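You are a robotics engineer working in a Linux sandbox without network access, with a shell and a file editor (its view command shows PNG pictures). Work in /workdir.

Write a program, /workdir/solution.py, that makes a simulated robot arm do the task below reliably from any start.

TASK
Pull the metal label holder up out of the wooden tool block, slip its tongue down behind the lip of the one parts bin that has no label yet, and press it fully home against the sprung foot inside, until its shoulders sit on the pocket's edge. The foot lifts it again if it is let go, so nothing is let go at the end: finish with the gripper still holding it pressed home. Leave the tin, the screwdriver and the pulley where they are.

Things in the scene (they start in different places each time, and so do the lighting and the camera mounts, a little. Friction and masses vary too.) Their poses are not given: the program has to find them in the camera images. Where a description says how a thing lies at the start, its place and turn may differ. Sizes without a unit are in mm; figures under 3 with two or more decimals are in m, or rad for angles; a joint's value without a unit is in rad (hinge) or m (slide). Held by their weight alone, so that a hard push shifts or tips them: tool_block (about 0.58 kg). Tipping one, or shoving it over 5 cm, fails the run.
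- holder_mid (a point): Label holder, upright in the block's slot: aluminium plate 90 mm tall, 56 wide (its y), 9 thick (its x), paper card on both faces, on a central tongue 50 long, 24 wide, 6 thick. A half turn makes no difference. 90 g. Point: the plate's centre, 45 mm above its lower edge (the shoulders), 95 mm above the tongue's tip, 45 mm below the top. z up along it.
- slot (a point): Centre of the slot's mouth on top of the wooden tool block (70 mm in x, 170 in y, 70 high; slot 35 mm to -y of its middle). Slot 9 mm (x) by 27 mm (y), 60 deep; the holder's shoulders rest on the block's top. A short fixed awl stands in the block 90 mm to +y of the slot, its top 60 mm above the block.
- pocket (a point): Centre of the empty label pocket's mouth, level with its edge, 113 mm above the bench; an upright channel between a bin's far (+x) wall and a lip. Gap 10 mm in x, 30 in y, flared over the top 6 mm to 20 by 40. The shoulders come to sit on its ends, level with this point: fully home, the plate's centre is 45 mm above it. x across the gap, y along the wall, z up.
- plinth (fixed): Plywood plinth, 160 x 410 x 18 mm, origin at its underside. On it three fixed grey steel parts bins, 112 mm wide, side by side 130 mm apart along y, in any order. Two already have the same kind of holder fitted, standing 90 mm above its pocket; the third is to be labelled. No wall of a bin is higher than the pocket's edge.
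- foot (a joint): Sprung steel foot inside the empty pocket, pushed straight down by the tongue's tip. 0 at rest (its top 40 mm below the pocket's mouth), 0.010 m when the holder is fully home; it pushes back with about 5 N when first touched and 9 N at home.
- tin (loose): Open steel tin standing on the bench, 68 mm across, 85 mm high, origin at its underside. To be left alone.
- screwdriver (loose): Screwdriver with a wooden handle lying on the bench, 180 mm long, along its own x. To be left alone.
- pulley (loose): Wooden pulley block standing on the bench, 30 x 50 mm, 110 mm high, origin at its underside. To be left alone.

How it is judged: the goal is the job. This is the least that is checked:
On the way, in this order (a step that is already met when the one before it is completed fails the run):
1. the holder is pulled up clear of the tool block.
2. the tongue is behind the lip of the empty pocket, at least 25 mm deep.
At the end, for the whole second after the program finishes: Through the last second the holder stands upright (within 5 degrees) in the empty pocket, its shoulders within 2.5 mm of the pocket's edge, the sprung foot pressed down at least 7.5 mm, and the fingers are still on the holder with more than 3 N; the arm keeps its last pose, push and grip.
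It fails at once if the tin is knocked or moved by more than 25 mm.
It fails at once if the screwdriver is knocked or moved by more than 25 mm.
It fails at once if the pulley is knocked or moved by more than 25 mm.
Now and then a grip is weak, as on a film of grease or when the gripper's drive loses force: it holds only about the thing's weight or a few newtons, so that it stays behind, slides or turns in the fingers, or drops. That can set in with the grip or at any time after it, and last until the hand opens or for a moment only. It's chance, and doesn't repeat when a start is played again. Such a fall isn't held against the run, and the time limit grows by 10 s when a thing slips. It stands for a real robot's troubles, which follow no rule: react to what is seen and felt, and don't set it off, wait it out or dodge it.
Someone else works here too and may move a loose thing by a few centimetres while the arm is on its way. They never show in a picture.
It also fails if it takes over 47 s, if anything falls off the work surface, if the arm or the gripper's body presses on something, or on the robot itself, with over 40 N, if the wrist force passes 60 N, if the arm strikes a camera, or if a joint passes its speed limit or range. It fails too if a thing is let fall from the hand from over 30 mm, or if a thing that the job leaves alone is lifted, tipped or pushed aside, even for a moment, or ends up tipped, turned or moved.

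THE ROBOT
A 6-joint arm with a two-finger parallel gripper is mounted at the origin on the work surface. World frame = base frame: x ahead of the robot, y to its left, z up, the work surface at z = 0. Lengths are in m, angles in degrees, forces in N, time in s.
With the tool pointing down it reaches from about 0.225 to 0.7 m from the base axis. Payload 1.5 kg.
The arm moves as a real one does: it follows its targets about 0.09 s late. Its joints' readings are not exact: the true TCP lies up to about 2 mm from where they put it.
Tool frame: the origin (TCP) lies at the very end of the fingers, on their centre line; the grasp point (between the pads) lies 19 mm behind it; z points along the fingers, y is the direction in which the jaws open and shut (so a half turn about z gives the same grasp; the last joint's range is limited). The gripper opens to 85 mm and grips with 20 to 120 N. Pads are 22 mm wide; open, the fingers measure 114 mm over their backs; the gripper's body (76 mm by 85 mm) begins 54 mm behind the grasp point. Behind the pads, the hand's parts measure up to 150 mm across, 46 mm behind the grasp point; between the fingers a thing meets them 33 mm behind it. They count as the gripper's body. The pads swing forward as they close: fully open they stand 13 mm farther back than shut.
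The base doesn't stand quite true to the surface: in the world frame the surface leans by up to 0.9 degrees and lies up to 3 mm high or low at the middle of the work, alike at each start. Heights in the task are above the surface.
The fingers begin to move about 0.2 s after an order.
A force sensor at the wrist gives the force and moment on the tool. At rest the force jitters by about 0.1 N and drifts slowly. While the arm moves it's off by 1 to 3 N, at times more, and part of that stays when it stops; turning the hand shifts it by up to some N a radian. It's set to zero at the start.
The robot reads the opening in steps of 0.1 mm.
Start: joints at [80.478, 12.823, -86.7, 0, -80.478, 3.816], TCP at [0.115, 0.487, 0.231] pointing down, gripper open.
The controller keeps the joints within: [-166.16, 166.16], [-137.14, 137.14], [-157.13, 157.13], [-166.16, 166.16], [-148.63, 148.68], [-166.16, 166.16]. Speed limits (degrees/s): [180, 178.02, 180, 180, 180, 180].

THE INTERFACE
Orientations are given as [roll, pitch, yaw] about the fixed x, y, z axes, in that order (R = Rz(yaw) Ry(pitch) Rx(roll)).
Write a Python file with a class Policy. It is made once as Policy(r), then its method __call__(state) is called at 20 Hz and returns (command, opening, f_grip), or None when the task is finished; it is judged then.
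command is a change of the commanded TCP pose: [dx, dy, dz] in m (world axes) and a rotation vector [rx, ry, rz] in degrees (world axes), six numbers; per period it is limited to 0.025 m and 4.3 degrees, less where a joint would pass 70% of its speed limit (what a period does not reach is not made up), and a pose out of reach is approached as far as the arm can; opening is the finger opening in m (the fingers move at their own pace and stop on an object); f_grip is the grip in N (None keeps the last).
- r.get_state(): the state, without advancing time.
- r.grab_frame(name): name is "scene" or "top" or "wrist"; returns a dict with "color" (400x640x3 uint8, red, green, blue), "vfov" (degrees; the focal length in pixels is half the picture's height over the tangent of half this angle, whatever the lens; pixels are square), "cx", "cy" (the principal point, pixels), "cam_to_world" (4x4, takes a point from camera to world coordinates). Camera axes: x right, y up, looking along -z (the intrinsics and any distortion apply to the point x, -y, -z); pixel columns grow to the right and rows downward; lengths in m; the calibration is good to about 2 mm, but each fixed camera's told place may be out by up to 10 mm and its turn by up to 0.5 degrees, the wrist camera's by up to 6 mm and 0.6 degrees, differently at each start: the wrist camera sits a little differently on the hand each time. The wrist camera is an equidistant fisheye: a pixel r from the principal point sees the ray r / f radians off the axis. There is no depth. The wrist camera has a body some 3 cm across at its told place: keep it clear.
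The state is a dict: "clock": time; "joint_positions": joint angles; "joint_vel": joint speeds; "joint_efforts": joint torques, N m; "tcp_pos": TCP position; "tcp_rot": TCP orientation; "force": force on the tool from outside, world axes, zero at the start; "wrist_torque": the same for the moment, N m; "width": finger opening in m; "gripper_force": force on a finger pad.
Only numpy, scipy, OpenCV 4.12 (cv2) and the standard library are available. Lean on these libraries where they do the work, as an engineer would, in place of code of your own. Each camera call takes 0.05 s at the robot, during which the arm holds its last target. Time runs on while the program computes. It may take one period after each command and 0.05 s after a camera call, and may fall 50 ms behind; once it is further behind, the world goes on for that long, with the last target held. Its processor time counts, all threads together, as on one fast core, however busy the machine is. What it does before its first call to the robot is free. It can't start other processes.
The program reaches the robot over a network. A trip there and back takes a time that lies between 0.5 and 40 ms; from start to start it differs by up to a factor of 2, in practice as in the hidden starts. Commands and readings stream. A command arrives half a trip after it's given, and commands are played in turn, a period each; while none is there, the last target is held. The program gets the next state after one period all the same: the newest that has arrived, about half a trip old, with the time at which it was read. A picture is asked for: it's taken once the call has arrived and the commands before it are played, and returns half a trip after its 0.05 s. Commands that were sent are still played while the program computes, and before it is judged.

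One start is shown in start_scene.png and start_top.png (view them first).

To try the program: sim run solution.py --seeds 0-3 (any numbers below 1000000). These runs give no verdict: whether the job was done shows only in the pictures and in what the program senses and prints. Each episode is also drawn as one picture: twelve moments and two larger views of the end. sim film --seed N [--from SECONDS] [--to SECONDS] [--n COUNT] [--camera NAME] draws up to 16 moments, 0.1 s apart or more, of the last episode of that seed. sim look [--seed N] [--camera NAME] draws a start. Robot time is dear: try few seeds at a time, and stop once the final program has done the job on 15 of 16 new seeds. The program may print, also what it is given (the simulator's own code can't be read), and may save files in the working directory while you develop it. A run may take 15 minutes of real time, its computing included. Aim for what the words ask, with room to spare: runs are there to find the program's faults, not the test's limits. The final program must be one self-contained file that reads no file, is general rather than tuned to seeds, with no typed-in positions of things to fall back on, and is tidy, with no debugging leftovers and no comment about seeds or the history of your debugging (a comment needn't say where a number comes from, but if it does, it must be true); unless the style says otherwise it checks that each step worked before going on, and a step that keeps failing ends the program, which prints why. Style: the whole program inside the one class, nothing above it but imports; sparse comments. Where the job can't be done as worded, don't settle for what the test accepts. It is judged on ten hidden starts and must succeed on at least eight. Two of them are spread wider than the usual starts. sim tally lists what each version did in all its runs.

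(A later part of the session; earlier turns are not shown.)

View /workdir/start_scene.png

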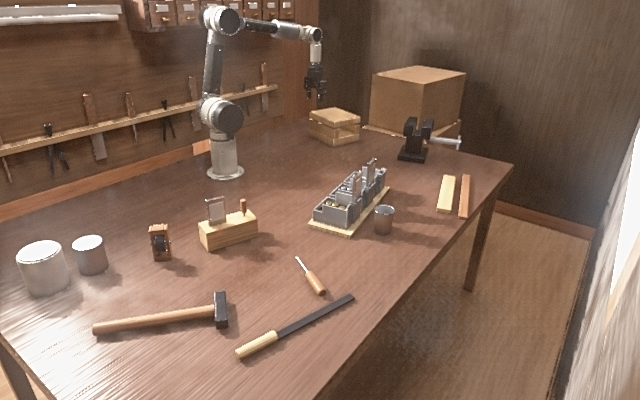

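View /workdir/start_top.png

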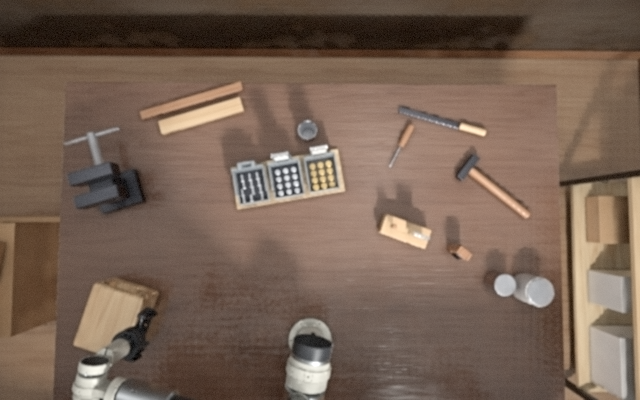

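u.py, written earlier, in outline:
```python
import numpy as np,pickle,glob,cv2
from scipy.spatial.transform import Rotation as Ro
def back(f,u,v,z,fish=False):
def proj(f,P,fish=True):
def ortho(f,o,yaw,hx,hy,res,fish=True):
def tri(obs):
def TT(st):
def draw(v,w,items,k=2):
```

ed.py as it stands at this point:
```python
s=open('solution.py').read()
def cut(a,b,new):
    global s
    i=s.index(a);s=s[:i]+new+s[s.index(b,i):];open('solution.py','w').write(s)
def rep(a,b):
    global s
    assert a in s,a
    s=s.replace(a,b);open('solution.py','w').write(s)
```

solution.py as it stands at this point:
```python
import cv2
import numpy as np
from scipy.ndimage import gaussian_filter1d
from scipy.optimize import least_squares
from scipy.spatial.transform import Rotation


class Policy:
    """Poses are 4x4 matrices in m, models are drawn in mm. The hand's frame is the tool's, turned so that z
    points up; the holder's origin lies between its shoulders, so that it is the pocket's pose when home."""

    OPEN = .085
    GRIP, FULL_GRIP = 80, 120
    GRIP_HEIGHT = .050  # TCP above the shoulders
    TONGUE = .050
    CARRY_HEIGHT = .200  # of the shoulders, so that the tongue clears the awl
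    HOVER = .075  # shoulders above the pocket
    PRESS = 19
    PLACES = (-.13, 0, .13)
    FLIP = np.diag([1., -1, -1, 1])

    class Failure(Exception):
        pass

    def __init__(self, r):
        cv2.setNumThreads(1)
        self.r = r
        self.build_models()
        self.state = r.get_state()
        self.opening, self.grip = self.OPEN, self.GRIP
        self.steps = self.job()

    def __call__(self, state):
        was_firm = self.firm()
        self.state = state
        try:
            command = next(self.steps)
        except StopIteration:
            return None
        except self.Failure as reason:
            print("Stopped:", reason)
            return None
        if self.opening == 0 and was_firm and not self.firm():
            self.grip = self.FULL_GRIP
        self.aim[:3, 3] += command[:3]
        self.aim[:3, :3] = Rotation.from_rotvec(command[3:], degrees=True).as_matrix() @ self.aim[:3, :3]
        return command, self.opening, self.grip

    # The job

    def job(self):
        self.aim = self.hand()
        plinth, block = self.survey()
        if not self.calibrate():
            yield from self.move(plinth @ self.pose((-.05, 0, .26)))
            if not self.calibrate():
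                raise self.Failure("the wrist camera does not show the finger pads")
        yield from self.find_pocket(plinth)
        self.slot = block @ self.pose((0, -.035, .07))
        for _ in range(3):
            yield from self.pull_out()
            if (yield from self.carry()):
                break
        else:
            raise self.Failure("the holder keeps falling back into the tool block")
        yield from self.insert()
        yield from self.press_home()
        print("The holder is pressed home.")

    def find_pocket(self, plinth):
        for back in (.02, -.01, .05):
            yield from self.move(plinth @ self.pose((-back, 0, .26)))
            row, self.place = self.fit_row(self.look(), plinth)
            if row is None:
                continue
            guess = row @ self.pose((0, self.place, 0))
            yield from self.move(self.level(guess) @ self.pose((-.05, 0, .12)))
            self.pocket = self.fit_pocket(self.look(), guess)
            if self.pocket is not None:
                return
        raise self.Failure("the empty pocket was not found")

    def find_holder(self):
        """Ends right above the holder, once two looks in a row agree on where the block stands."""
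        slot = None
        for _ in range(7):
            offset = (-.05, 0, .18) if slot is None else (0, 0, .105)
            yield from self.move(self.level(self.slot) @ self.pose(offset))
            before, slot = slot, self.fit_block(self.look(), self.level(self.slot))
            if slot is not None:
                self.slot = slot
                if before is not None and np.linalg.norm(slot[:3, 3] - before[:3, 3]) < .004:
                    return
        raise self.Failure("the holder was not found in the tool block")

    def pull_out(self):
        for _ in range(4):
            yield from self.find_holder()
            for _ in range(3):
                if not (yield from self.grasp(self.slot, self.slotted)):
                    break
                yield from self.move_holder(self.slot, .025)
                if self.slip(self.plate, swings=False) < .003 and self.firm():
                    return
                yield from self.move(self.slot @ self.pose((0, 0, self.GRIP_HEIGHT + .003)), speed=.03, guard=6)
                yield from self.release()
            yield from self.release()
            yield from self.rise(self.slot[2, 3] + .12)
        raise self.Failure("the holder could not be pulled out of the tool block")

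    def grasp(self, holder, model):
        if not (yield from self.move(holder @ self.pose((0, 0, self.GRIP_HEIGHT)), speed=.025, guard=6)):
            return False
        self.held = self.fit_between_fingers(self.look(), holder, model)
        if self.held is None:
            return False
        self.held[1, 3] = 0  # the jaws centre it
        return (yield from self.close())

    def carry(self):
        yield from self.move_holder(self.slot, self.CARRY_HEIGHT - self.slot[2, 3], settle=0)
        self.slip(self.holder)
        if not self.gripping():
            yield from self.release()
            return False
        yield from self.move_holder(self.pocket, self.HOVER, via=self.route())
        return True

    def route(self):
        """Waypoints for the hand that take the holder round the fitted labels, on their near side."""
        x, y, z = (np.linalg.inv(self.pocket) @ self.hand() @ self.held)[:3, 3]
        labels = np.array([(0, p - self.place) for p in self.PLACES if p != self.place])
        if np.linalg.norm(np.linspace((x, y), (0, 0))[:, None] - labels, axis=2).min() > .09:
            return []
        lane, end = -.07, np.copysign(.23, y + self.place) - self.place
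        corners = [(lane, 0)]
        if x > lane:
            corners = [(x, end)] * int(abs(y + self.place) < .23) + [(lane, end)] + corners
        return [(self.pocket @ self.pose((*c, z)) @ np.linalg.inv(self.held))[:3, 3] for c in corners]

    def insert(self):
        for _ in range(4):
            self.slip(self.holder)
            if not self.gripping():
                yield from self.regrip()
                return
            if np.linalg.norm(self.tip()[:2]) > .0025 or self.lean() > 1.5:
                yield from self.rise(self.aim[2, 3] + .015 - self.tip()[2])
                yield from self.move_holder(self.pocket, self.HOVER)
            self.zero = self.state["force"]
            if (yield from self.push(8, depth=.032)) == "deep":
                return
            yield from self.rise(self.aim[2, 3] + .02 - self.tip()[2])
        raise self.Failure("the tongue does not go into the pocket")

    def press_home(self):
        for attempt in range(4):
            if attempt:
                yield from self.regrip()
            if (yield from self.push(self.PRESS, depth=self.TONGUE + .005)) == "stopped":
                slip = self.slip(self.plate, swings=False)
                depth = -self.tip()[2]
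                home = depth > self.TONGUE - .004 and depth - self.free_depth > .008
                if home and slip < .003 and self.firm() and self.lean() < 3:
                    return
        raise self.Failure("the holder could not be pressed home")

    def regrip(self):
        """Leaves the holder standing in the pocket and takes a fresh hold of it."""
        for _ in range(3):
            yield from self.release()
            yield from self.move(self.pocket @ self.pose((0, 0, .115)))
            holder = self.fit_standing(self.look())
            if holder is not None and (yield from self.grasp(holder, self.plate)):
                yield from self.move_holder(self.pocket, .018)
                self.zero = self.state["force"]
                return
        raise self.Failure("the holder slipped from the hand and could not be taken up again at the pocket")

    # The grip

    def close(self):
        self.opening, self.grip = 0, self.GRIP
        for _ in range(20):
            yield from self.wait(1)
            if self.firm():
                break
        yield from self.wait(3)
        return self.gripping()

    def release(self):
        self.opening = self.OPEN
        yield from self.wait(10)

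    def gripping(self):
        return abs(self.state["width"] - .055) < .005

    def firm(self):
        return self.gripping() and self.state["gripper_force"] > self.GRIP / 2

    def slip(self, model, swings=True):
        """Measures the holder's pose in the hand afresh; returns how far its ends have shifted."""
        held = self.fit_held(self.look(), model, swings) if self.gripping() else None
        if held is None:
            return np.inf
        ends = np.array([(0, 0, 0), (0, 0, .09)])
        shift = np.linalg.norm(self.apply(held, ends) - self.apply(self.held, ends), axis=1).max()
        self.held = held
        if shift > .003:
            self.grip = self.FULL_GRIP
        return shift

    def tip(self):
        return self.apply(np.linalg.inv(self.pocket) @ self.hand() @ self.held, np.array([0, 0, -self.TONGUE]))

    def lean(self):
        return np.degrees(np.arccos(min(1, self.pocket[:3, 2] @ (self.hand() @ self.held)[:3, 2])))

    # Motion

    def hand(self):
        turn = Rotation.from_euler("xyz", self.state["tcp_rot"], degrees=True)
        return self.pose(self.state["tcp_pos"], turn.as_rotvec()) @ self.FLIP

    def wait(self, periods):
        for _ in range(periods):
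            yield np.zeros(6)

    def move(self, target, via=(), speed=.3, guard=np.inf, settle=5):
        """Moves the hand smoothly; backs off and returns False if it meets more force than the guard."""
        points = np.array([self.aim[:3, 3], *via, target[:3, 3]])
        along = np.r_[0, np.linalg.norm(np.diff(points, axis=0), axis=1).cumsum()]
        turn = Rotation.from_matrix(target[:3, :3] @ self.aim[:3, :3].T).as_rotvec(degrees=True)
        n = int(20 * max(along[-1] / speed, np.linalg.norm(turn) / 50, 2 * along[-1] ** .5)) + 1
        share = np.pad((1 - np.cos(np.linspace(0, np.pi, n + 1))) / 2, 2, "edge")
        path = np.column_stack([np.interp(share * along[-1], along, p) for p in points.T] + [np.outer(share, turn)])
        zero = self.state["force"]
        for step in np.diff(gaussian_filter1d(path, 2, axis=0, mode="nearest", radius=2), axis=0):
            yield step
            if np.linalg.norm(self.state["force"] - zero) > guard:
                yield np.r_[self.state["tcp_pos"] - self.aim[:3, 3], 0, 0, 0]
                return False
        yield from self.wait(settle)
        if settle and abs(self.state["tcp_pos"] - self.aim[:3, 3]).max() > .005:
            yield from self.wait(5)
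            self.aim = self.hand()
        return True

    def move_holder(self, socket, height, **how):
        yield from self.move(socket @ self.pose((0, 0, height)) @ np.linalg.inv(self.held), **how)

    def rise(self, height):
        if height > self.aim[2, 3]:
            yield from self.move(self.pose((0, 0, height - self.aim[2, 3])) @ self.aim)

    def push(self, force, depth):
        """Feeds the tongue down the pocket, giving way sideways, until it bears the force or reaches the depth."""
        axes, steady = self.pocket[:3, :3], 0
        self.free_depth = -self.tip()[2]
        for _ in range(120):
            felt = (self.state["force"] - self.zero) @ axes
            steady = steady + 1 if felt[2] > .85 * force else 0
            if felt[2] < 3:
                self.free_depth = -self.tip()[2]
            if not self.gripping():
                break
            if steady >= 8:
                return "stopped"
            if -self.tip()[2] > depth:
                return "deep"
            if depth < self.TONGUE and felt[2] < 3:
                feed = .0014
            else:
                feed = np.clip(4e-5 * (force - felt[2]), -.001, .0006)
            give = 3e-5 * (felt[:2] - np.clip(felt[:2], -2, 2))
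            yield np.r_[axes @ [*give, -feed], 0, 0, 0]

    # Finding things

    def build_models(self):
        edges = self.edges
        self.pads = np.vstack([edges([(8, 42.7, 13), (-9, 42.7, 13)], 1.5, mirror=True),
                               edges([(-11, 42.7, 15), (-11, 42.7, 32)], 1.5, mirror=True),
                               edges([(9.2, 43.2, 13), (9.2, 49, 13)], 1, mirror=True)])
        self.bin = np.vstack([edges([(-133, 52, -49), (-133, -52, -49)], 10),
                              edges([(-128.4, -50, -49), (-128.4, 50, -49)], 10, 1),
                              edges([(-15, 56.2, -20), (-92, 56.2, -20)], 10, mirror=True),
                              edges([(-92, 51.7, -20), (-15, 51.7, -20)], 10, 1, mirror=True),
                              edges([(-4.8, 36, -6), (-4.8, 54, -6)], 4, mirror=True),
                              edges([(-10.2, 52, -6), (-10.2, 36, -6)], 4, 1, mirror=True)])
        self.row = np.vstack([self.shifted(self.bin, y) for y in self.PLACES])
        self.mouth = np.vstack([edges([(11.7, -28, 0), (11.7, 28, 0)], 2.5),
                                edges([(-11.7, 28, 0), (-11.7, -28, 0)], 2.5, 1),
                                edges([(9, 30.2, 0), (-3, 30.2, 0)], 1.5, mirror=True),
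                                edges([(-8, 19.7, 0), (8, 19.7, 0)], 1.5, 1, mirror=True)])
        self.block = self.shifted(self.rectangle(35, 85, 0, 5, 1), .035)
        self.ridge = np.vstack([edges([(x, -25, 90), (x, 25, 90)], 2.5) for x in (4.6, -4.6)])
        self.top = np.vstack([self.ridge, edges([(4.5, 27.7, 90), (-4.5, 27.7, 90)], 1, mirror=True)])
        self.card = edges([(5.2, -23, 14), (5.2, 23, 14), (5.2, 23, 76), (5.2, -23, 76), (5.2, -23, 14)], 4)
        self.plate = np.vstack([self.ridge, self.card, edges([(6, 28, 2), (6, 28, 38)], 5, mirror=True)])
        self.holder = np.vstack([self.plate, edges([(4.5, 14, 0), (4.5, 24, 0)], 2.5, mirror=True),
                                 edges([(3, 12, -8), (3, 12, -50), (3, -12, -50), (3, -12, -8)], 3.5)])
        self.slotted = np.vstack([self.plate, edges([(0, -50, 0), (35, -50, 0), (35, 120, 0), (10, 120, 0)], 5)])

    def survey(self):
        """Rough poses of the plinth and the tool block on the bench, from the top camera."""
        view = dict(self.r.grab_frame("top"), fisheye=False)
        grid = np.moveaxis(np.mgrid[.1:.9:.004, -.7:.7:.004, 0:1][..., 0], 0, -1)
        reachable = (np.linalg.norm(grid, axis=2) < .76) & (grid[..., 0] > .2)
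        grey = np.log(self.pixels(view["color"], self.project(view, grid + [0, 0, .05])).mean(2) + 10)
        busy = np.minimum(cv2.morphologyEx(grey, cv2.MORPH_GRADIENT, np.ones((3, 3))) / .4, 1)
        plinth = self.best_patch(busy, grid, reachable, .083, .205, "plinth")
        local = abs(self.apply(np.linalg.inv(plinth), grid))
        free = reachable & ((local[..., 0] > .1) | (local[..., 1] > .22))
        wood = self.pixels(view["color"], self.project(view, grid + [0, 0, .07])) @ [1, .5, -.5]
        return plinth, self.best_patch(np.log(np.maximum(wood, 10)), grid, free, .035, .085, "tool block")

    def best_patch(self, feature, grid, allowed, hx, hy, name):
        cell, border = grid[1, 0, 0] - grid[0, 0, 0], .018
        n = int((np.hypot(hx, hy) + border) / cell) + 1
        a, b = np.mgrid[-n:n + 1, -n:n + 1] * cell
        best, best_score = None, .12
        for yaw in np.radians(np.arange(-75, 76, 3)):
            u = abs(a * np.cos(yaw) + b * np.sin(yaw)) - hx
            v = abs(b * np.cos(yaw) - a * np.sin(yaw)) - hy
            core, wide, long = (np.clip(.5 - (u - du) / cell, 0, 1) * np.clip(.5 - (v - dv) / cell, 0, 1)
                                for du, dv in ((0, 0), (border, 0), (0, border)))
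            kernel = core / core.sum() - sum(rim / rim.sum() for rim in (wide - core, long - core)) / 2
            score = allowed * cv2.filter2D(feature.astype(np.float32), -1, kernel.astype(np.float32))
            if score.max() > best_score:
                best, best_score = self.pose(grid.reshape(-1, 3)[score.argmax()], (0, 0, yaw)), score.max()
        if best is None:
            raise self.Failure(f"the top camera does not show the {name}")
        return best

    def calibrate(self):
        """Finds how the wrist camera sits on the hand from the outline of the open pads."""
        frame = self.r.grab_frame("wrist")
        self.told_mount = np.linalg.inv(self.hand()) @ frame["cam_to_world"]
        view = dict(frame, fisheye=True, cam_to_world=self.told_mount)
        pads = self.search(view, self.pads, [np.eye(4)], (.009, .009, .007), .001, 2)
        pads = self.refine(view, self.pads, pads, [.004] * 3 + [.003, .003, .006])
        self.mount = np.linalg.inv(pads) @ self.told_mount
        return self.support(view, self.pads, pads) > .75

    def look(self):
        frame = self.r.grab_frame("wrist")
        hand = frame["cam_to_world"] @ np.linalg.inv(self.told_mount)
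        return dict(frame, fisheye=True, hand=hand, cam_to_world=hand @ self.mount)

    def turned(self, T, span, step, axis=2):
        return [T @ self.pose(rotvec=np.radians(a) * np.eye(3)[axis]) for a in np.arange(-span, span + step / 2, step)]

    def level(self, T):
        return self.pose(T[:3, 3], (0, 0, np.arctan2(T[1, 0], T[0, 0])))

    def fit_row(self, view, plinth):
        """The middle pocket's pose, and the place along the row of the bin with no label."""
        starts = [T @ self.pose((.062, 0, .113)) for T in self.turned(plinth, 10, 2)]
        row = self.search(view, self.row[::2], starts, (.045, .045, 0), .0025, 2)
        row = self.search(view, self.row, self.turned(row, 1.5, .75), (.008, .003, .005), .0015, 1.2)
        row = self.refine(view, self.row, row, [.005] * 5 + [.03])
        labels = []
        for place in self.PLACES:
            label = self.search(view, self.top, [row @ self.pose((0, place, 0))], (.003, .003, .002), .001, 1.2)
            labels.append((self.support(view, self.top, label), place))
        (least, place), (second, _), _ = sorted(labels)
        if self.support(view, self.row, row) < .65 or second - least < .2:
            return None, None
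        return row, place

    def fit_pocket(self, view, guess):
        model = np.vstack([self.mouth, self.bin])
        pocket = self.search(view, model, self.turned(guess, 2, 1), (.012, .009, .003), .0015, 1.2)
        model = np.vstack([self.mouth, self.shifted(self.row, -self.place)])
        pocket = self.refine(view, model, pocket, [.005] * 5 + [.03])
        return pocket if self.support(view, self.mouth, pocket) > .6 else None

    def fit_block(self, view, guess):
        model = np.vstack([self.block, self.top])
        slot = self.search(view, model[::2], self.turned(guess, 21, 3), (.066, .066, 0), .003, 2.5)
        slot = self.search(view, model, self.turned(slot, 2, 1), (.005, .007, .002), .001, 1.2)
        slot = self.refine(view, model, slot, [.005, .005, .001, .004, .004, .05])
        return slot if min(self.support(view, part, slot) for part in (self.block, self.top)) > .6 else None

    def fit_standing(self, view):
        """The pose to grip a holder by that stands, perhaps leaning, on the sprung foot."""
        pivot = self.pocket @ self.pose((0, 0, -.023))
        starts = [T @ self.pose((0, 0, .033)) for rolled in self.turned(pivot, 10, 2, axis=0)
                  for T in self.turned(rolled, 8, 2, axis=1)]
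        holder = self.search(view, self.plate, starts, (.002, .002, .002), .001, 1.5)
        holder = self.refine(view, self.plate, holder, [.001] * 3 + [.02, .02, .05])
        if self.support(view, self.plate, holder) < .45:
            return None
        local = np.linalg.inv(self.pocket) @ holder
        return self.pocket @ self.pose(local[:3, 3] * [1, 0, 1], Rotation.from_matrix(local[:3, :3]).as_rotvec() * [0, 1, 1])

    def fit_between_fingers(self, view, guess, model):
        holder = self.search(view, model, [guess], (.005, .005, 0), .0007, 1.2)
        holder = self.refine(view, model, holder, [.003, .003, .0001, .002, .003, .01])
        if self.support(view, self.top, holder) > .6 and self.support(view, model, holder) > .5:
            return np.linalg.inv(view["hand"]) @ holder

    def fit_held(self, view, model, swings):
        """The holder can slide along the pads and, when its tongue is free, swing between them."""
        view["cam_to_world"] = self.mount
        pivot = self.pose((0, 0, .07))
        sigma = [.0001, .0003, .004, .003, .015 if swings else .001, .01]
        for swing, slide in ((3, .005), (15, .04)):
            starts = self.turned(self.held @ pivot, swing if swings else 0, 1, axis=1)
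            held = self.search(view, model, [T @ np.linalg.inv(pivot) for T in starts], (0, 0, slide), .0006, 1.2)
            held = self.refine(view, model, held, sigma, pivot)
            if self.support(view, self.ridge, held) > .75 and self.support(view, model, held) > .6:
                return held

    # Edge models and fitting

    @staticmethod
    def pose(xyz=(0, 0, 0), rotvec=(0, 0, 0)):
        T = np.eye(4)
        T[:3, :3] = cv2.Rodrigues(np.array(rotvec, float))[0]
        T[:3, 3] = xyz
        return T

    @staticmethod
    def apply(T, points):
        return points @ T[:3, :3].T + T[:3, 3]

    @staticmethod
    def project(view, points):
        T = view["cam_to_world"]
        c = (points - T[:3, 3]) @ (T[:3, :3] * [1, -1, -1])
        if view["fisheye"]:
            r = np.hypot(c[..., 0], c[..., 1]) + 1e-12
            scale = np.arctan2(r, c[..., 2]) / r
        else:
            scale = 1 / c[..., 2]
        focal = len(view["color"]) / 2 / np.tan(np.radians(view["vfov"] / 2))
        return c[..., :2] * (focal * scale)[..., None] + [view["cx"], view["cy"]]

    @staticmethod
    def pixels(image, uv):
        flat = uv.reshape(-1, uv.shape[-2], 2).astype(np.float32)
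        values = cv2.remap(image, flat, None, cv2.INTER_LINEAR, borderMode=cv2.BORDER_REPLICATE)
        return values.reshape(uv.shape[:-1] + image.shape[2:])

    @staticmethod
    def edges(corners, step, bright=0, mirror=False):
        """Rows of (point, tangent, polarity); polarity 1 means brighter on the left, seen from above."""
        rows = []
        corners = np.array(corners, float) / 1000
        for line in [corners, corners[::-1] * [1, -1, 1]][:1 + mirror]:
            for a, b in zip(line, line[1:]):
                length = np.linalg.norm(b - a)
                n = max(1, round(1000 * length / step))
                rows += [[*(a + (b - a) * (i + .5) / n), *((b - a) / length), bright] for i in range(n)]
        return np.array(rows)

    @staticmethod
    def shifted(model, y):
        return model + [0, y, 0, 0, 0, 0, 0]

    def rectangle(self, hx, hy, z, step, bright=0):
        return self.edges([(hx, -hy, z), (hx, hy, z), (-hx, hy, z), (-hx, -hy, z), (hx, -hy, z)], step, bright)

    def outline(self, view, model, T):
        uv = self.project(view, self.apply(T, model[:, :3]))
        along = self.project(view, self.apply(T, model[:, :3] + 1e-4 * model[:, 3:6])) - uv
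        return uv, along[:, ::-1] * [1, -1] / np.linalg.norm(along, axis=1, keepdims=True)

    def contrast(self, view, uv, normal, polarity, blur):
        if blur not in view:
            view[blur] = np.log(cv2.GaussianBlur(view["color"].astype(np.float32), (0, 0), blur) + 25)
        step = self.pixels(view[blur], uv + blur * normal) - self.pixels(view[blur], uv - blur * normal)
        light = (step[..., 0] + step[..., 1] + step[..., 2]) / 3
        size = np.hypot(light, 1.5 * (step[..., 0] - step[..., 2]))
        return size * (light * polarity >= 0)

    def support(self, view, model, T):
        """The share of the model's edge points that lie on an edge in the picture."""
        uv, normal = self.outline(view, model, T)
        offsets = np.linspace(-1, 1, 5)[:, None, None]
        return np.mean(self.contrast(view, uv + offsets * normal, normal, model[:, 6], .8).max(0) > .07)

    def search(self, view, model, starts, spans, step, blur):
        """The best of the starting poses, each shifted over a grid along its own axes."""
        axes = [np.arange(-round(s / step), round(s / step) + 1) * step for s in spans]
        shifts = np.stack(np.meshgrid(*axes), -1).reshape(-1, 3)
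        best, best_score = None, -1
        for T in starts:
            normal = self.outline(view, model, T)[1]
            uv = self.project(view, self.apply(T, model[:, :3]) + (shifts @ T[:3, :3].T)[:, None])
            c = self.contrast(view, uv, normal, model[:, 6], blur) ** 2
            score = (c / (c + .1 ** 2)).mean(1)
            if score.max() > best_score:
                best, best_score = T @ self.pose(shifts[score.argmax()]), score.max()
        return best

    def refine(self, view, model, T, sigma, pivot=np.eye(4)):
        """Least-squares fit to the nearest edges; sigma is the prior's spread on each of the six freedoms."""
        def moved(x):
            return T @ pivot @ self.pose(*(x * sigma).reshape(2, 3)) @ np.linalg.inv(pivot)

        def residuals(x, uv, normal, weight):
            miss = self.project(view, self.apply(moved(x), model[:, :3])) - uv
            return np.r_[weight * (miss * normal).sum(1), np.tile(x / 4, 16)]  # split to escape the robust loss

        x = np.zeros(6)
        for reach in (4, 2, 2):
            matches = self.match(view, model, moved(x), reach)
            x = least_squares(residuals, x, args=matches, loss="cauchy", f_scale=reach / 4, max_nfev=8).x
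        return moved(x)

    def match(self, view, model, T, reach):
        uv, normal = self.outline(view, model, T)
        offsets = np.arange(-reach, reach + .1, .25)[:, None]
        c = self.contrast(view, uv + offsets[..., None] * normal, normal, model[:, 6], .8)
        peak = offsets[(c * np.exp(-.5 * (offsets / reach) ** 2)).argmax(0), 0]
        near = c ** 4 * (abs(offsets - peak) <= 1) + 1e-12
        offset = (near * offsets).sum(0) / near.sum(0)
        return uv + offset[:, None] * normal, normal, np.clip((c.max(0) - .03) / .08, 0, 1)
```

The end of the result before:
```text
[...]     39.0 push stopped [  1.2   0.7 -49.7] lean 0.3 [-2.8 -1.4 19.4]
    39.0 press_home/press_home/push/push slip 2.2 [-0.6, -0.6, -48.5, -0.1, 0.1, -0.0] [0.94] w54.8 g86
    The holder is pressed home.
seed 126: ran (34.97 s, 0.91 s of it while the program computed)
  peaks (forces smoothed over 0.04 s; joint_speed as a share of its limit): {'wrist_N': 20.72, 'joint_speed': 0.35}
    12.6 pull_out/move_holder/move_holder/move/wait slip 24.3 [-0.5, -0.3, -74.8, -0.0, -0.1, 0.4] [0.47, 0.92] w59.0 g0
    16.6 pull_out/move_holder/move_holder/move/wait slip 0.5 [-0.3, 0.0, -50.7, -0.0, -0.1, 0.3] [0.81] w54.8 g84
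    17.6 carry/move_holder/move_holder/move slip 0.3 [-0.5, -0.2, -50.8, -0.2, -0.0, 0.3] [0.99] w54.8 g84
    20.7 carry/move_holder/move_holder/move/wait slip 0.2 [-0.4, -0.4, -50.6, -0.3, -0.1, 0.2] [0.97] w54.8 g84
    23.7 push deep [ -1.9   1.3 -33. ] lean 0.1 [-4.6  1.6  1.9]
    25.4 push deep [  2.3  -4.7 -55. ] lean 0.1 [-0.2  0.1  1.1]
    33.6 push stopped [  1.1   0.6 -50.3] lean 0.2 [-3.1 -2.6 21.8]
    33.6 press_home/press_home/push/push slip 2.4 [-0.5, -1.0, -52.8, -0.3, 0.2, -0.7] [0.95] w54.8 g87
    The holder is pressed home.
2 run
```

```bash
cd /workdir; cat > t7.py <<'E'
from u import *
from solution import Policy
import os
class R:
    def get_state(s): return st
    def grab_frame(s,n): return f[n]
for hx,hy in((.083,.205),(.092,.212),(.098,.218)):
  class P(Policy):
    def best_patch(s,a,b,c,x,y,n): return super().best_patch(a,b,c,*((hx,hy) if n=='plinth' else (x,y)),n)
  X=[]
  for i in range(1,12):
    st,f=pickle.load(open(f'd/s{i}.pkl','rb'));v=P(R());p,b=v.survey();T=pickle.load(open(f'd/r{i}.pkl','rb'))['fits'][1][2]
    X.append(e(inv(p)@T)[[0,1,5]])
  print(hx,np.min(X,0),np.max(X,0))
  if hx==.092:
    ims=[];st,f=pickle.load(open('d/s0.pkl','rb'))
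    for i in range(100,160):
        f['top']['color']=cv2.imread(f'd/top{i}.png')[...,::-1].copy();p,b=v.survey()
        ims.append(draw(v,dict(f['top'],fisheye=False),[(v.rectangle(80,205,18,25),p),(v.rectangle(35,85,70,25),b)],1)[120:290,180:480])
    grid(ims,6)
E
python3 t7.py; grep -o "pics/film.*126.png" o.txt | xargs -I{} cp {} m2.png
```

View /workdir/m.png

View /workdir/m2.png

```text
0.083 [ 42.48 -26.87  -0.92] [94.53  4.91  4.84]
0.092 [55.03 -6.36 -0.92] [77.9  11.46  2.19]
0.098 [54.46 -6.36 -2.04] [77.9   7.48  4.84]
```

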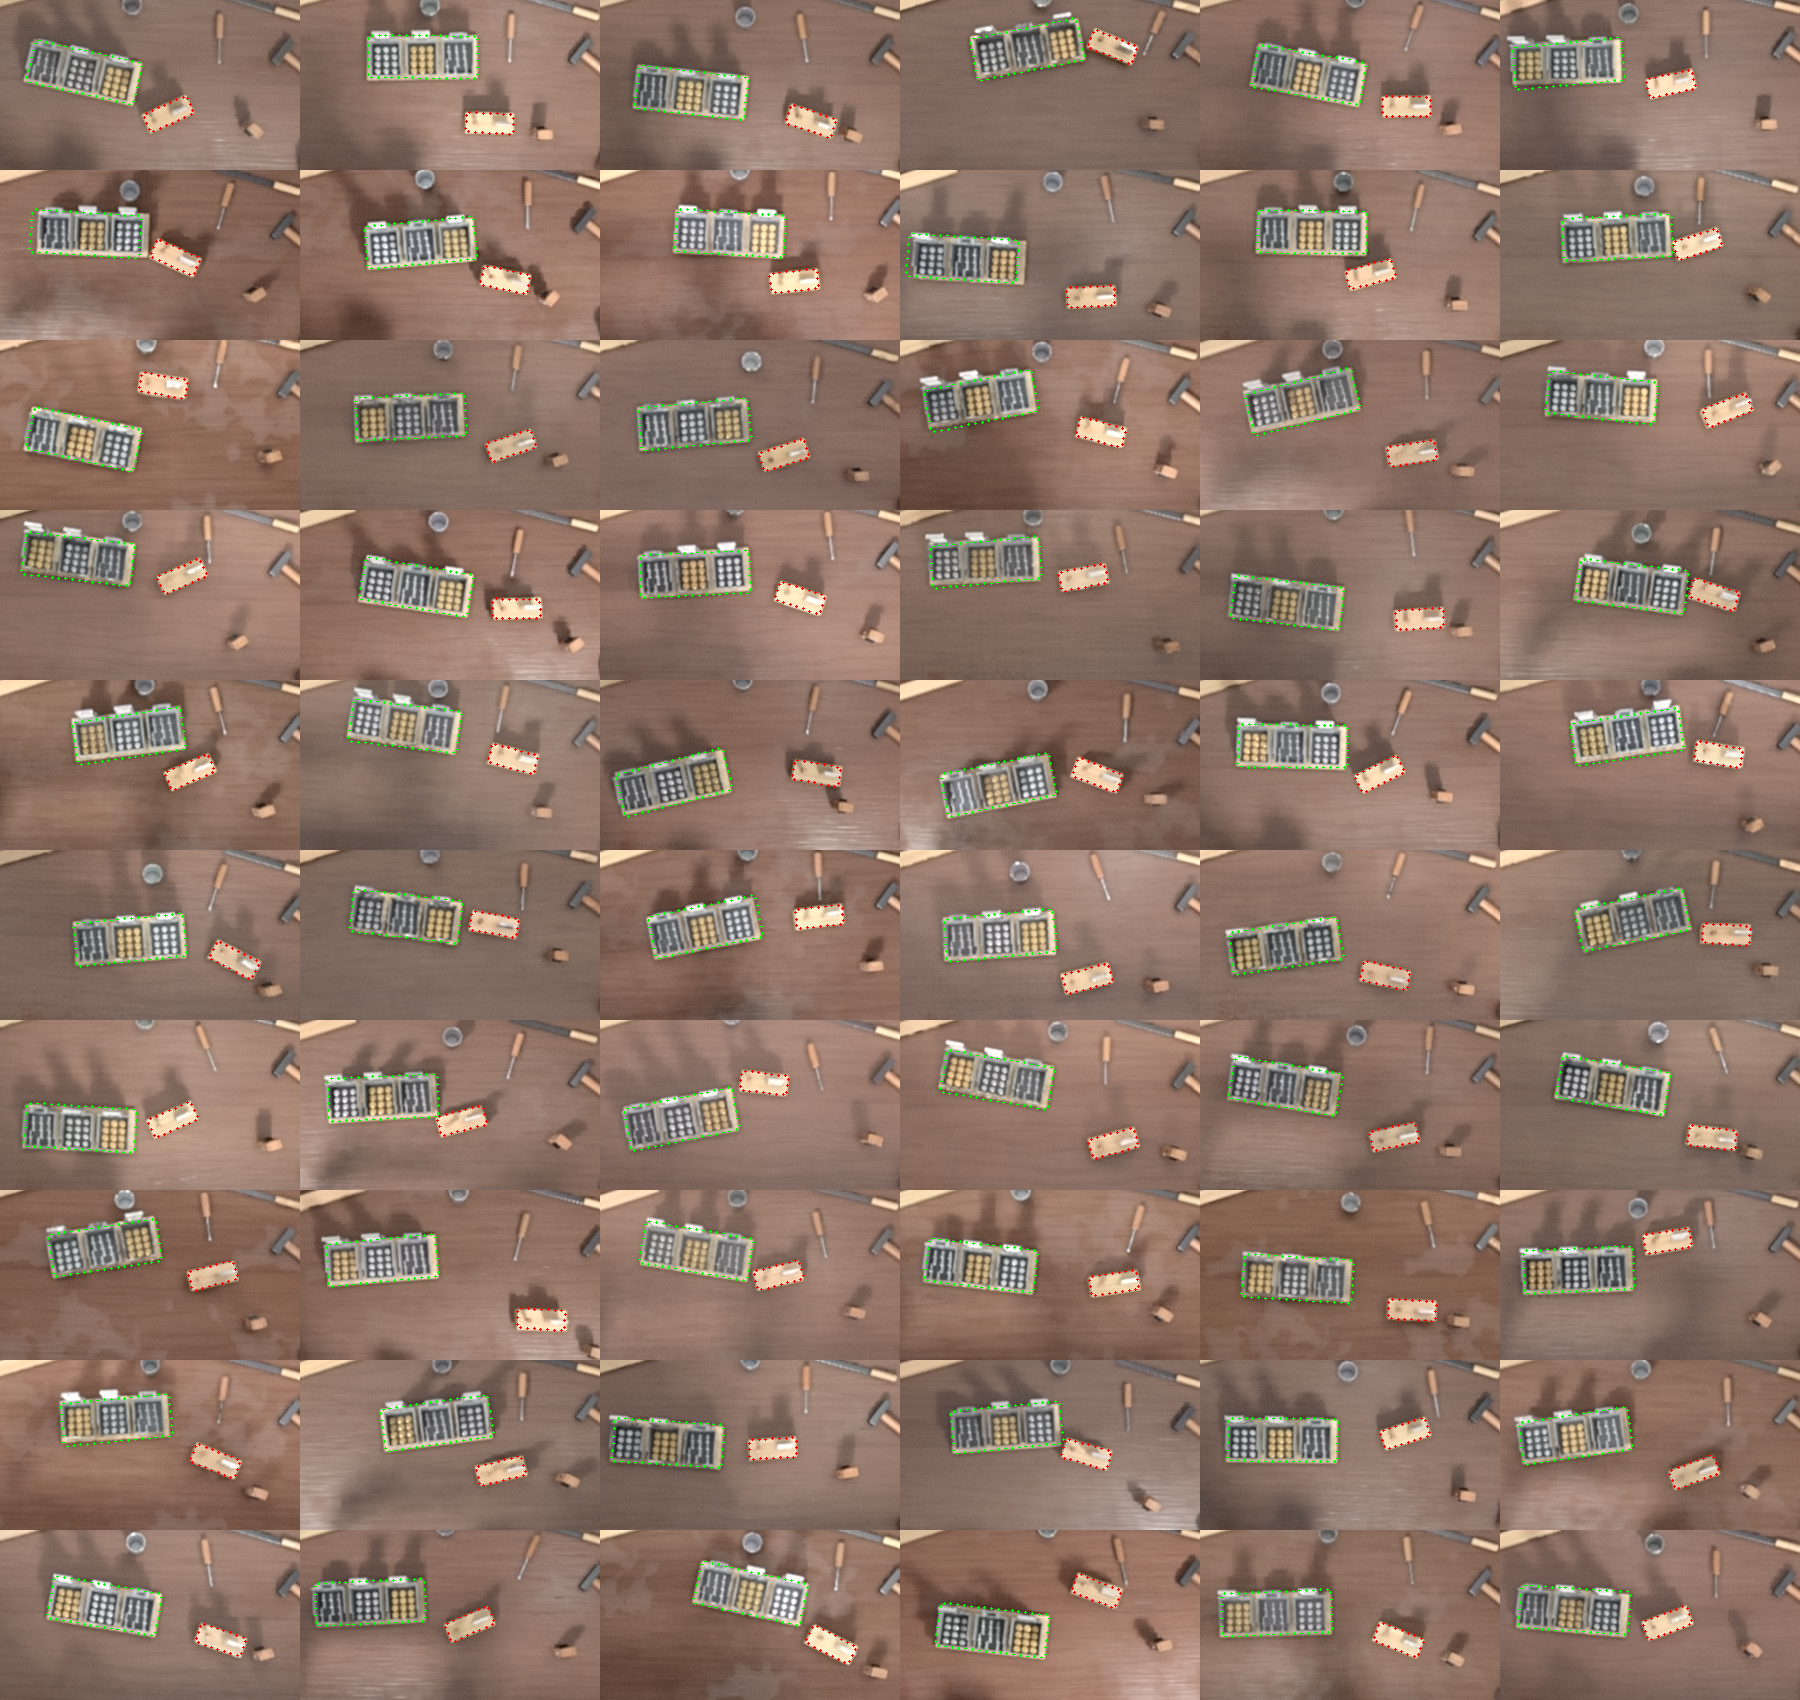

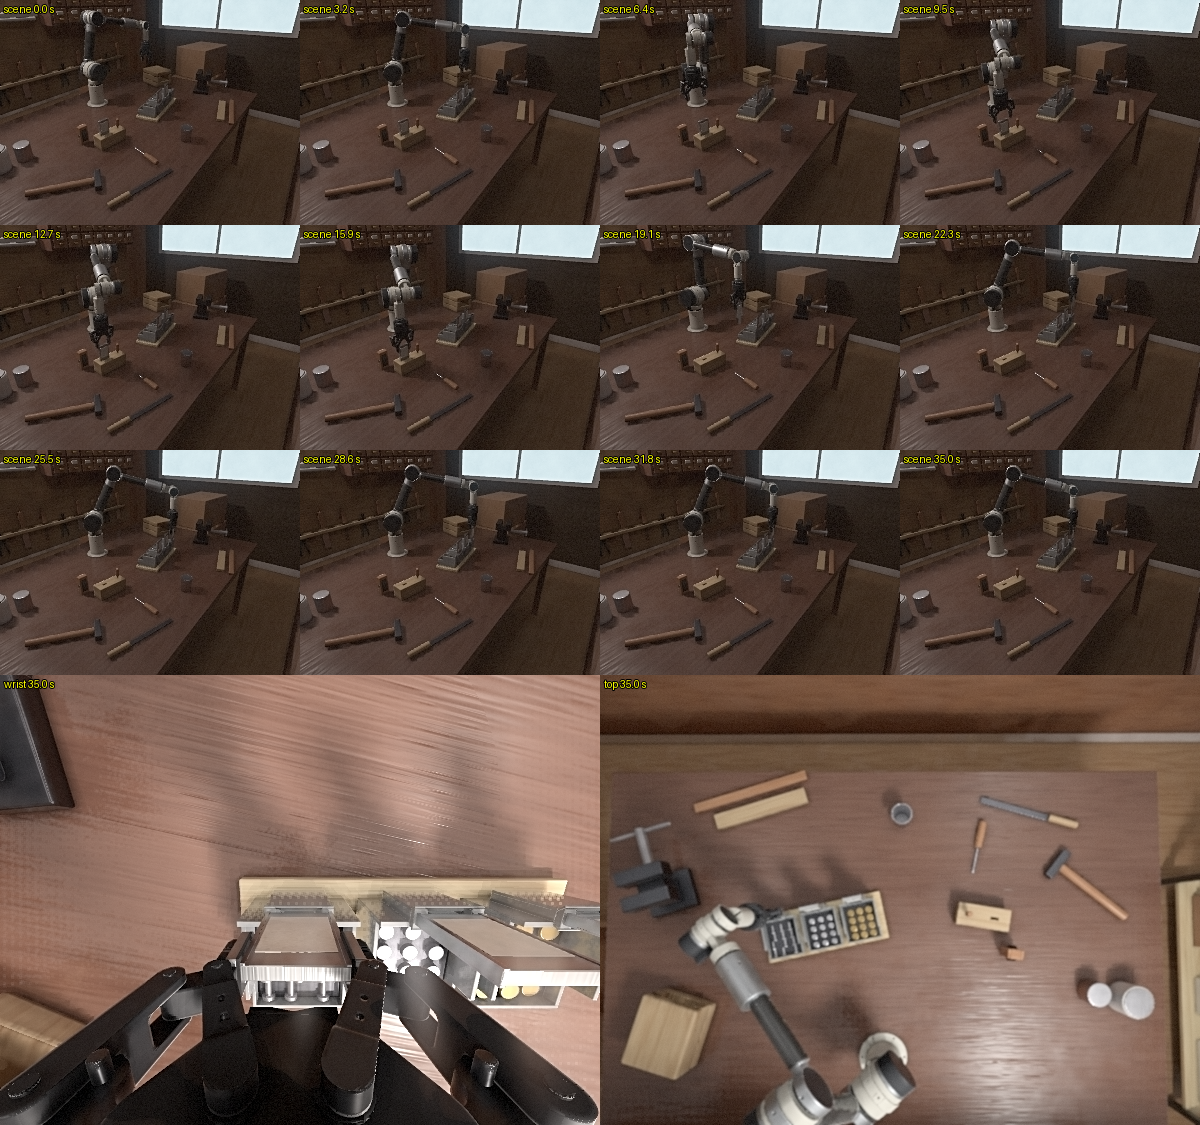

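```bash
cd /workdir; python3 - <<'E'
from ed import *
rep('.083, .205','.092, .212')
rep('(.062, 0, .113)','(.066, 0, .113)')
rep('''                self.zero = self.state["force"]
                return
''','''                self.slip(self.plate, swings=False)
                self.zero = self.state["force"]
                return
''')
rep('''        print("The holder is pressed home.")
''','''        depth, push = -self.tip()[2], (self.state["force"] - self.zero)[2]
        print(f"Pressed home with {push:.0f} N: tongue {1000 * depth:.1f} mm deep, "
              f"foot felt over {1000 * (depth - self.free_depth):.1f} mm, lean {self.lean():.1f} degrees.")
''')
rep('''        return self.pocket @ self.pose(local[:3, 3] * [1, 0, 1], Rotation.from_matrix(local[:3, :3]).as_rotvec() * [0, 1, 1])
''','''        turn = Rotation.from_matrix(local[:3, :3]).as_rotvec()
        return self.pocket @ self.pose(local[:3, 3] * [1, 0, 1], turn * [0, 1, 1])
''')
rep('''            corners = [(x, end)] * int(abs(y + self.place) < .23) + [(lane, end)] + corners
''','''            corners.insert(0, (lane, end))
            if abs(y + self.place) < .23:
                corners.insert(0, (x, end))
''')
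E
sed -n 1,265p solution.py; sim run solution.py --seeds 2000-2007 | tee f1.txt | grep -v "drawn\|printed"
```

```text
import cv2
import numpy as np
from scipy.ndimage import gaussian_filter1d
from scipy.optimize import least_squares
from scipy.spatial.transform import Rotation


class Policy:
    """Poses are 4x4 matrices in m, models are drawn in mm. The hand's frame is the tool's, turned so that z
    points up; the holder's origin lies between its shoulders, so that it is the pocket's pose when home."""

    OPEN = .085
    GRIP, FULL_GRIP = 80, 120
    GRIP_HEIGHT = .050  # TCP above the shoulders
    TONGUE = .050
    CARRY_HEIGHT = .200  # of the shoulders, so that the tongue clears the awl
    HOVER = .075  # shoulders above the pocket
    PRESS = 19
    PLACES = (-.13, 0, .13)
    FLIP = np.diag([1., -1, -1, 1])

    class Failure(Exception):
        pass

    def __init__(self, r):
        cv2.setNumThreads(1)
        self.r = r
        self.build_models()
        self.state = r.get_state()
        self.opening, self.grip = self.OPEN, self.GRIP
        self.steps = self.job()

    def __call__(self, state):
        was_firm = self.firm()
        self.state = state
        try:
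            command = next(self.steps)
        except StopIteration:
            return None
        except self.Failure as reason:
            print("Stopped:", reason)
            return None
        if self.opening == 0 and was_firm and not self.firm():
            self.grip = self.FULL_GRIP
        self.aim[:3, 3] += command[:3]
        self.aim[:3, :3] = Rotation.from_rotvec(command[3:], degrees=True).as_matrix() @ self.aim[:3, :3]
        return command, self.opening, self.grip

    # The job

    def job(self):
        self.aim = self.hand()
        plinth, block = self.survey()
        if not self.calibrate():
            yield from self.move(plinth @ self.pose((-.05, 0, .26)))
            if not self.calibrate():
                raise self.Failure("the wrist camera does not show the finger pads")
        yield from self.find_pocket(plinth)
        self.slot = block @ self.pose((0, -.035, .07))
        for _ in range(3):
            yield from self.pull_out()
            if (yield from self.carry()):
                break
        else:
            raise self.Failure("the holder keeps falling back into the tool block")
        yield from self.insert()
        yield from self.press_home()
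        depth, push = -self.tip()[2], (self.state["force"] - self.zero)[2]
        print(f"Pressed home with {push:.0f} N: tongue {1000 * depth:.1f} mm deep, "
              f"foot felt over {1000 * (depth - self.free_depth):.1f} mm, lean {self.lean():.1f} degrees.")

    def find_pocket(self, plinth):
        for back in (.02, -.01, .05):
            yield from self.move(plinth @ self.pose((-back, 0, .26)))
            row, self.place = self.fit_row(self.look(), plinth)
            if row is None:
                continue
            guess = row @ self.pose((0, self.place, 0))
            yield from self.move(self.level(guess) @ self.pose((-.05, 0, .12)))
            self.pocket = self.fit_pocket(self.look(), guess)
            if self.pocket is not None:
                return
        raise self.Failure("the empty pocket was not found")

    def find_holder(self):
        """Ends right above the holder, once two looks in a row agree on where the block stands."""
        slot = None
        for _ in range(7):
            offset = (-.05, 0, .18) if slot is None else (0, 0, .105)
            yield from self.move(self.level(self.slot) @ self.pose(offset))
            before, slot = slot, self.fit_block(self.look(), self.level(self.slot))
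            if slot is not None:
                self.slot = slot
                if before is not None and np.linalg.norm(slot[:3, 3] - before[:3, 3]) < .004:
                    return
        raise self.Failure("the holder was not found in the tool block")

    def pull_out(self):
        for _ in range(4):
            yield from self.find_holder()
            for _ in range(3):
                if not (yield from self.grasp(self.slot, self.slotted)):
                    break
                yield from self.move_holder(self.slot, .025)
                if self.slip(self.plate, swings=False) < .003 and self.firm():
                    return
                yield from self.move(self.slot @ self.pose((0, 0, self.GRIP_HEIGHT + .003)), speed=.03, guard=6)
                yield from self.release()
            yield from self.release()
            yield from self.rise(self.slot[2, 3] + .12)
        raise self.Failure("the holder could not be pulled out of the tool block")

    def grasp(self, holder, model):
        if not (yield from self.move(holder @ self.pose((0, 0, self.GRIP_HEIGHT)), speed=.025, guard=6)):
            return False
        self.held = self.fit_between_fingers(self.look(), holder, model)
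        if self.held is None:
            return False
        self.held[1, 3] = 0  # the jaws centre it
        return (yield from self.close())

    def carry(self):
        yield from self.move_holder(self.slot, self.CARRY_HEIGHT - self.slot[2, 3], settle=0)
        self.slip(self.holder)
        if not self.gripping():
            yield from self.release()
            return False
        yield from self.move_holder(self.pocket, self.HOVER, via=self.route())
        return True

    def route(self):
        """Waypoints for the hand that take the holder round the fitted labels, on their near side."""
        x, y, z = (np.linalg.inv(self.pocket) @ self.hand() @ self.held)[:3, 3]
        labels = np.array([(0, p - self.place) for p in self.PLACES if p != self.place])
        if np.linalg.norm(np.linspace((x, y), (0, 0))[:, None] - labels, axis=2).min() > .09:
            return []
        lane, end = -.07, np.copysign(.23, y + self.place) - self.place
        corners = [(lane, 0)]
        if x > lane:
            corners.insert(0, (lane, end))
            if abs(y + self.place) < .23:
                corners.insert(0, (x, end))
        return [(self.pocket @ self.pose((*c, z)) @ np.linalg.inv(self.held))[:3, 3] for c in corners]

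    def insert(self):
        for _ in range(4):
            self.slip(self.holder)
            if not self.gripping():
                yield from self.regrip()
                return
            if np.linalg.norm(self.tip()[:2]) > .0025 or self.lean() > 1.5:
                yield from self.rise(self.aim[2, 3] + .015 - self.tip()[2])
                yield from self.move_holder(self.pocket, self.HOVER)
            self.zero = self.state["force"]
            if (yield from self.push(8, depth=.032)) == "deep":
                return
            yield from self.rise(self.aim[2, 3] + .02 - self.tip()[2])
        raise self.Failure("the tongue does not go into the pocket")

    def press_home(self):
        for attempt in range(4):
            if attempt:
                yield from self.regrip()
            if (yield from self.push(self.PRESS, depth=self.TONGUE + .005)) == "stopped":
                slip = self.slip(self.plate, swings=False)
                depth = -self.tip()[2]
                home = depth > self.TONGUE - .004 and depth - self.free_depth > .008
                if home and slip < .003 and self.firm() and self.lean() < 3:
                    return
        raise self.Failure("the holder could not be pressed home")

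    def regrip(self):
        """Leaves the holder standing in the pocket and takes a fresh hold of it."""
        for _ in range(3):
            yield from self.release()
            yield from self.move(self.pocket @ self.pose((0, 0, .115)))
            holder = self.fit_standing(self.look())
            if holder is not None and (yield from self.grasp(holder, self.plate)):
                yield from self.move_holder(self.pocket, .018)
                self.slip(self.plate, swings=False)
                self.zero = self.state["force"]
                return
        raise self.Failure("the holder slipped from the hand and could not be taken up again at the pocket")

    # The grip

    def close(self):
        self.opening, self.grip = 0, self.GRIP
        for _ in range(20):
            yield from self.wait(1)
            if self.firm():
                break
        yield from self.wait(3)
        return self.gripping()

    def release(self):
        self.opening = self.OPEN
        yield from self.wait(10)

    def gripping(self):
        return abs(self.state["width"] - .055) < .005

    def firm(self):
        return self.gripping() and self.state["gripper_force"] > self.GRIP / 2

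    def slip(self, model, swings=True):
        """Measures the holder's pose in the hand afresh; returns how far its ends have shifted."""
        held = self.fit_held(self.look(), model, swings) if self.gripping() else None
        if held is None:
            return np.inf
        ends = np.array([(0, 0, 0), (0, 0, .09)])
        shift = np.linalg.norm(self.apply(held, ends) - self.apply(self.held, ends), axis=1).max()
        self.held = held
        if shift > .003:
            self.grip = self.FULL_GRIP
        return shift

    def tip(self):
        return self.apply(np.linalg.inv(self.pocket) @ self.hand() @ self.held, np.array([0, 0, -self.TONGUE]))

    def lean(self):
        return np.degrees(np.arccos(min(1, self.pocket[:3, 2] @ (self.hand() @ self.held)[:3, 2])))

    # Motion

    def hand(self):
        turn = Rotation.from_euler("xyz", self.state["tcp_rot"], degrees=True)
        return self.pose(self.state["tcp_pos"], turn.as_rotvec()) @ self.FLIP

    def wait(self, periods):
        for _ in range(periods):
            yield np.zeros(6)

    def move(self, target, via=(), speed=.3, guard=np.inf, settle=5):
        """Moves the hand smoothly; backs off and returns False if it meets more force than the guard."""
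        points = np.array([self.aim[:3, 3], *via, target[:3, 3]])
        along = np.r_[0, np.linalg.norm(np.diff(points, axis=0), axis=1).cumsum()]
        turn = Rotation.from_matrix(target[:3, :3] @ self.aim[:3, :3].T).as_rotvec(degrees=True)
        n = int(20 * max(along[-1] / speed, np.linalg.norm(turn) / 50, 2 * along[-1] ** .5)) + 1
        share = np.pad((1 - np.cos(np.linspace(0, np.pi, n + 1))) / 2, 2, "edge")
        path = np.column_stack([np.interp(share * along[-1], along, p) for p in points.T] + [np.outer(share, turn)])
        zero = self.state["force"]
        for step in np.diff(gaussian_filter1d(path, 2, axis=0, mode="nearest", radius=2), axis=0):
            yield step
            if np.linalg.norm(self.state["force"] - zero) > guard:
                yield np.r_[self.state["tcp_pos"] - self.aim[:3, 3], 0, 0, 0]
                return False
        yield from self.wait(settle)
        if settle and abs(self.state["tcp_pos"] - self.aim[:3, 3]).max() > .005:
            yield from self.wait(5)
            self.aim = self.hand()
        return True

    def move_holder(self, socket, height, **how):
        yield from self.move(socket @ self.pose((0, 0, height)) @ np.linalg.inv(self.held), **how)

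    def rise(self, height):
        if height > self.aim[2, 3]:
            yield from self.move(self.pose((0, 0, height - self.aim[2, 3])) @ self.aim)

    def push(self, force, depth):
        """Feeds the tongue down the pocket, giving way sideways, until it bears the force or reaches the depth."""
        axes, steady = self.pocket[:3, :3], 0
        self.free_depth = -self.tip()[2]
        for _ in range(120):
seed 2000: ran (22.09 s, 0.94 s of it while the program computed)
  peaks (forces smoothed over 0.04 s; joint_speed as a share of its limit): {'wrist_N': 22.44, 'joint_speed': 0.34}
    Pressed home with 19 N: tongue 51.0 mm deep, foot felt over 10.4 mm, lean 0.2 degrees.
seed 2001: ran (20.17 s, 0.94 s of it while the program computed)
  peaks (forces smoothed over 0.04 s; joint_speed as a share of its limit): {'wrist_N': 20.07, 'joint_speed': 0.34}
    Pressed home with 21 N: tongue 51.7 mm deep, foot felt over 10.6 mm, lean 0.3 degrees.
seed 2002: ran (21.54 s, 0.93 s of it while the program computed)
  peaks (forces smoothed over 0.04 s; joint_speed as a share of its limit): {'wrist_N': 19.46, 'joint_speed': 0.39}
    Pressed home with 20 N: tongue 50.7 mm deep, foot felt over 10.6 mm, lean 0.2 degrees.
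seed 2003: ran (20.22 s, 0.96 s of it while the program computed)
  peaks (forces smoothed over 0.04 s; joint_speed as a share of its limit): {'wrist_N': 18.0, 'joint_speed': 0.34}
    Pressed home with 19 N: tongue 50.2 mm deep, foot felt over 10.1 mm, lean 0.1 degrees.
seed 2004: ran (19.82 s, 0.89 s of it while the program computed)
  peaks (forces smoothed over 0.04 s; joint_speed as a share of its limit): {'wrist_N': 23.05, 'joint_speed': 0.36}
    Pressed home with 20 N: tongue 51.0 mm deep, foot felt over 10.3 mm, lean 0.3 degrees.
seed 2005: ran (20.36 s, 0.92 s of it while the program computed)
  peaks (forces smoothed over 0.04 s; joint_speed as a share of its limit): {'wrist_N': 18.89, 'joint_speed': 0.35}
    Pressed home with 19 N: tongue 48.9 mm deep, foot felt over 10.7 mm, lean 0.2 degrees.
seed 2006: ran (21.84 s, 0.9 s of it while the program computed)
  peaks (forces smoothed over 0.04 s; joint_speed as a share of its limit): {'wrist_N': 18.46, 'joint_speed': 0.4}
    Pressed home with 19 N: tongue 50.9 mm deep, foot felt over 10.3 mm, lean 0.3 degrees.
seed 2007: ran (21.33 s, 0.83 s of it while the program computed)
  peaks (forces smoothed over 0.04 s; joint_speed as a share of its limit): {'wrist_N': 18.6, 'joint_speed': 0.37}
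    Pressed home with 19 N: tongue 51.8 mm deep, foot felt over 9.9 mm, lean 0.3 degrees.
8 run
```

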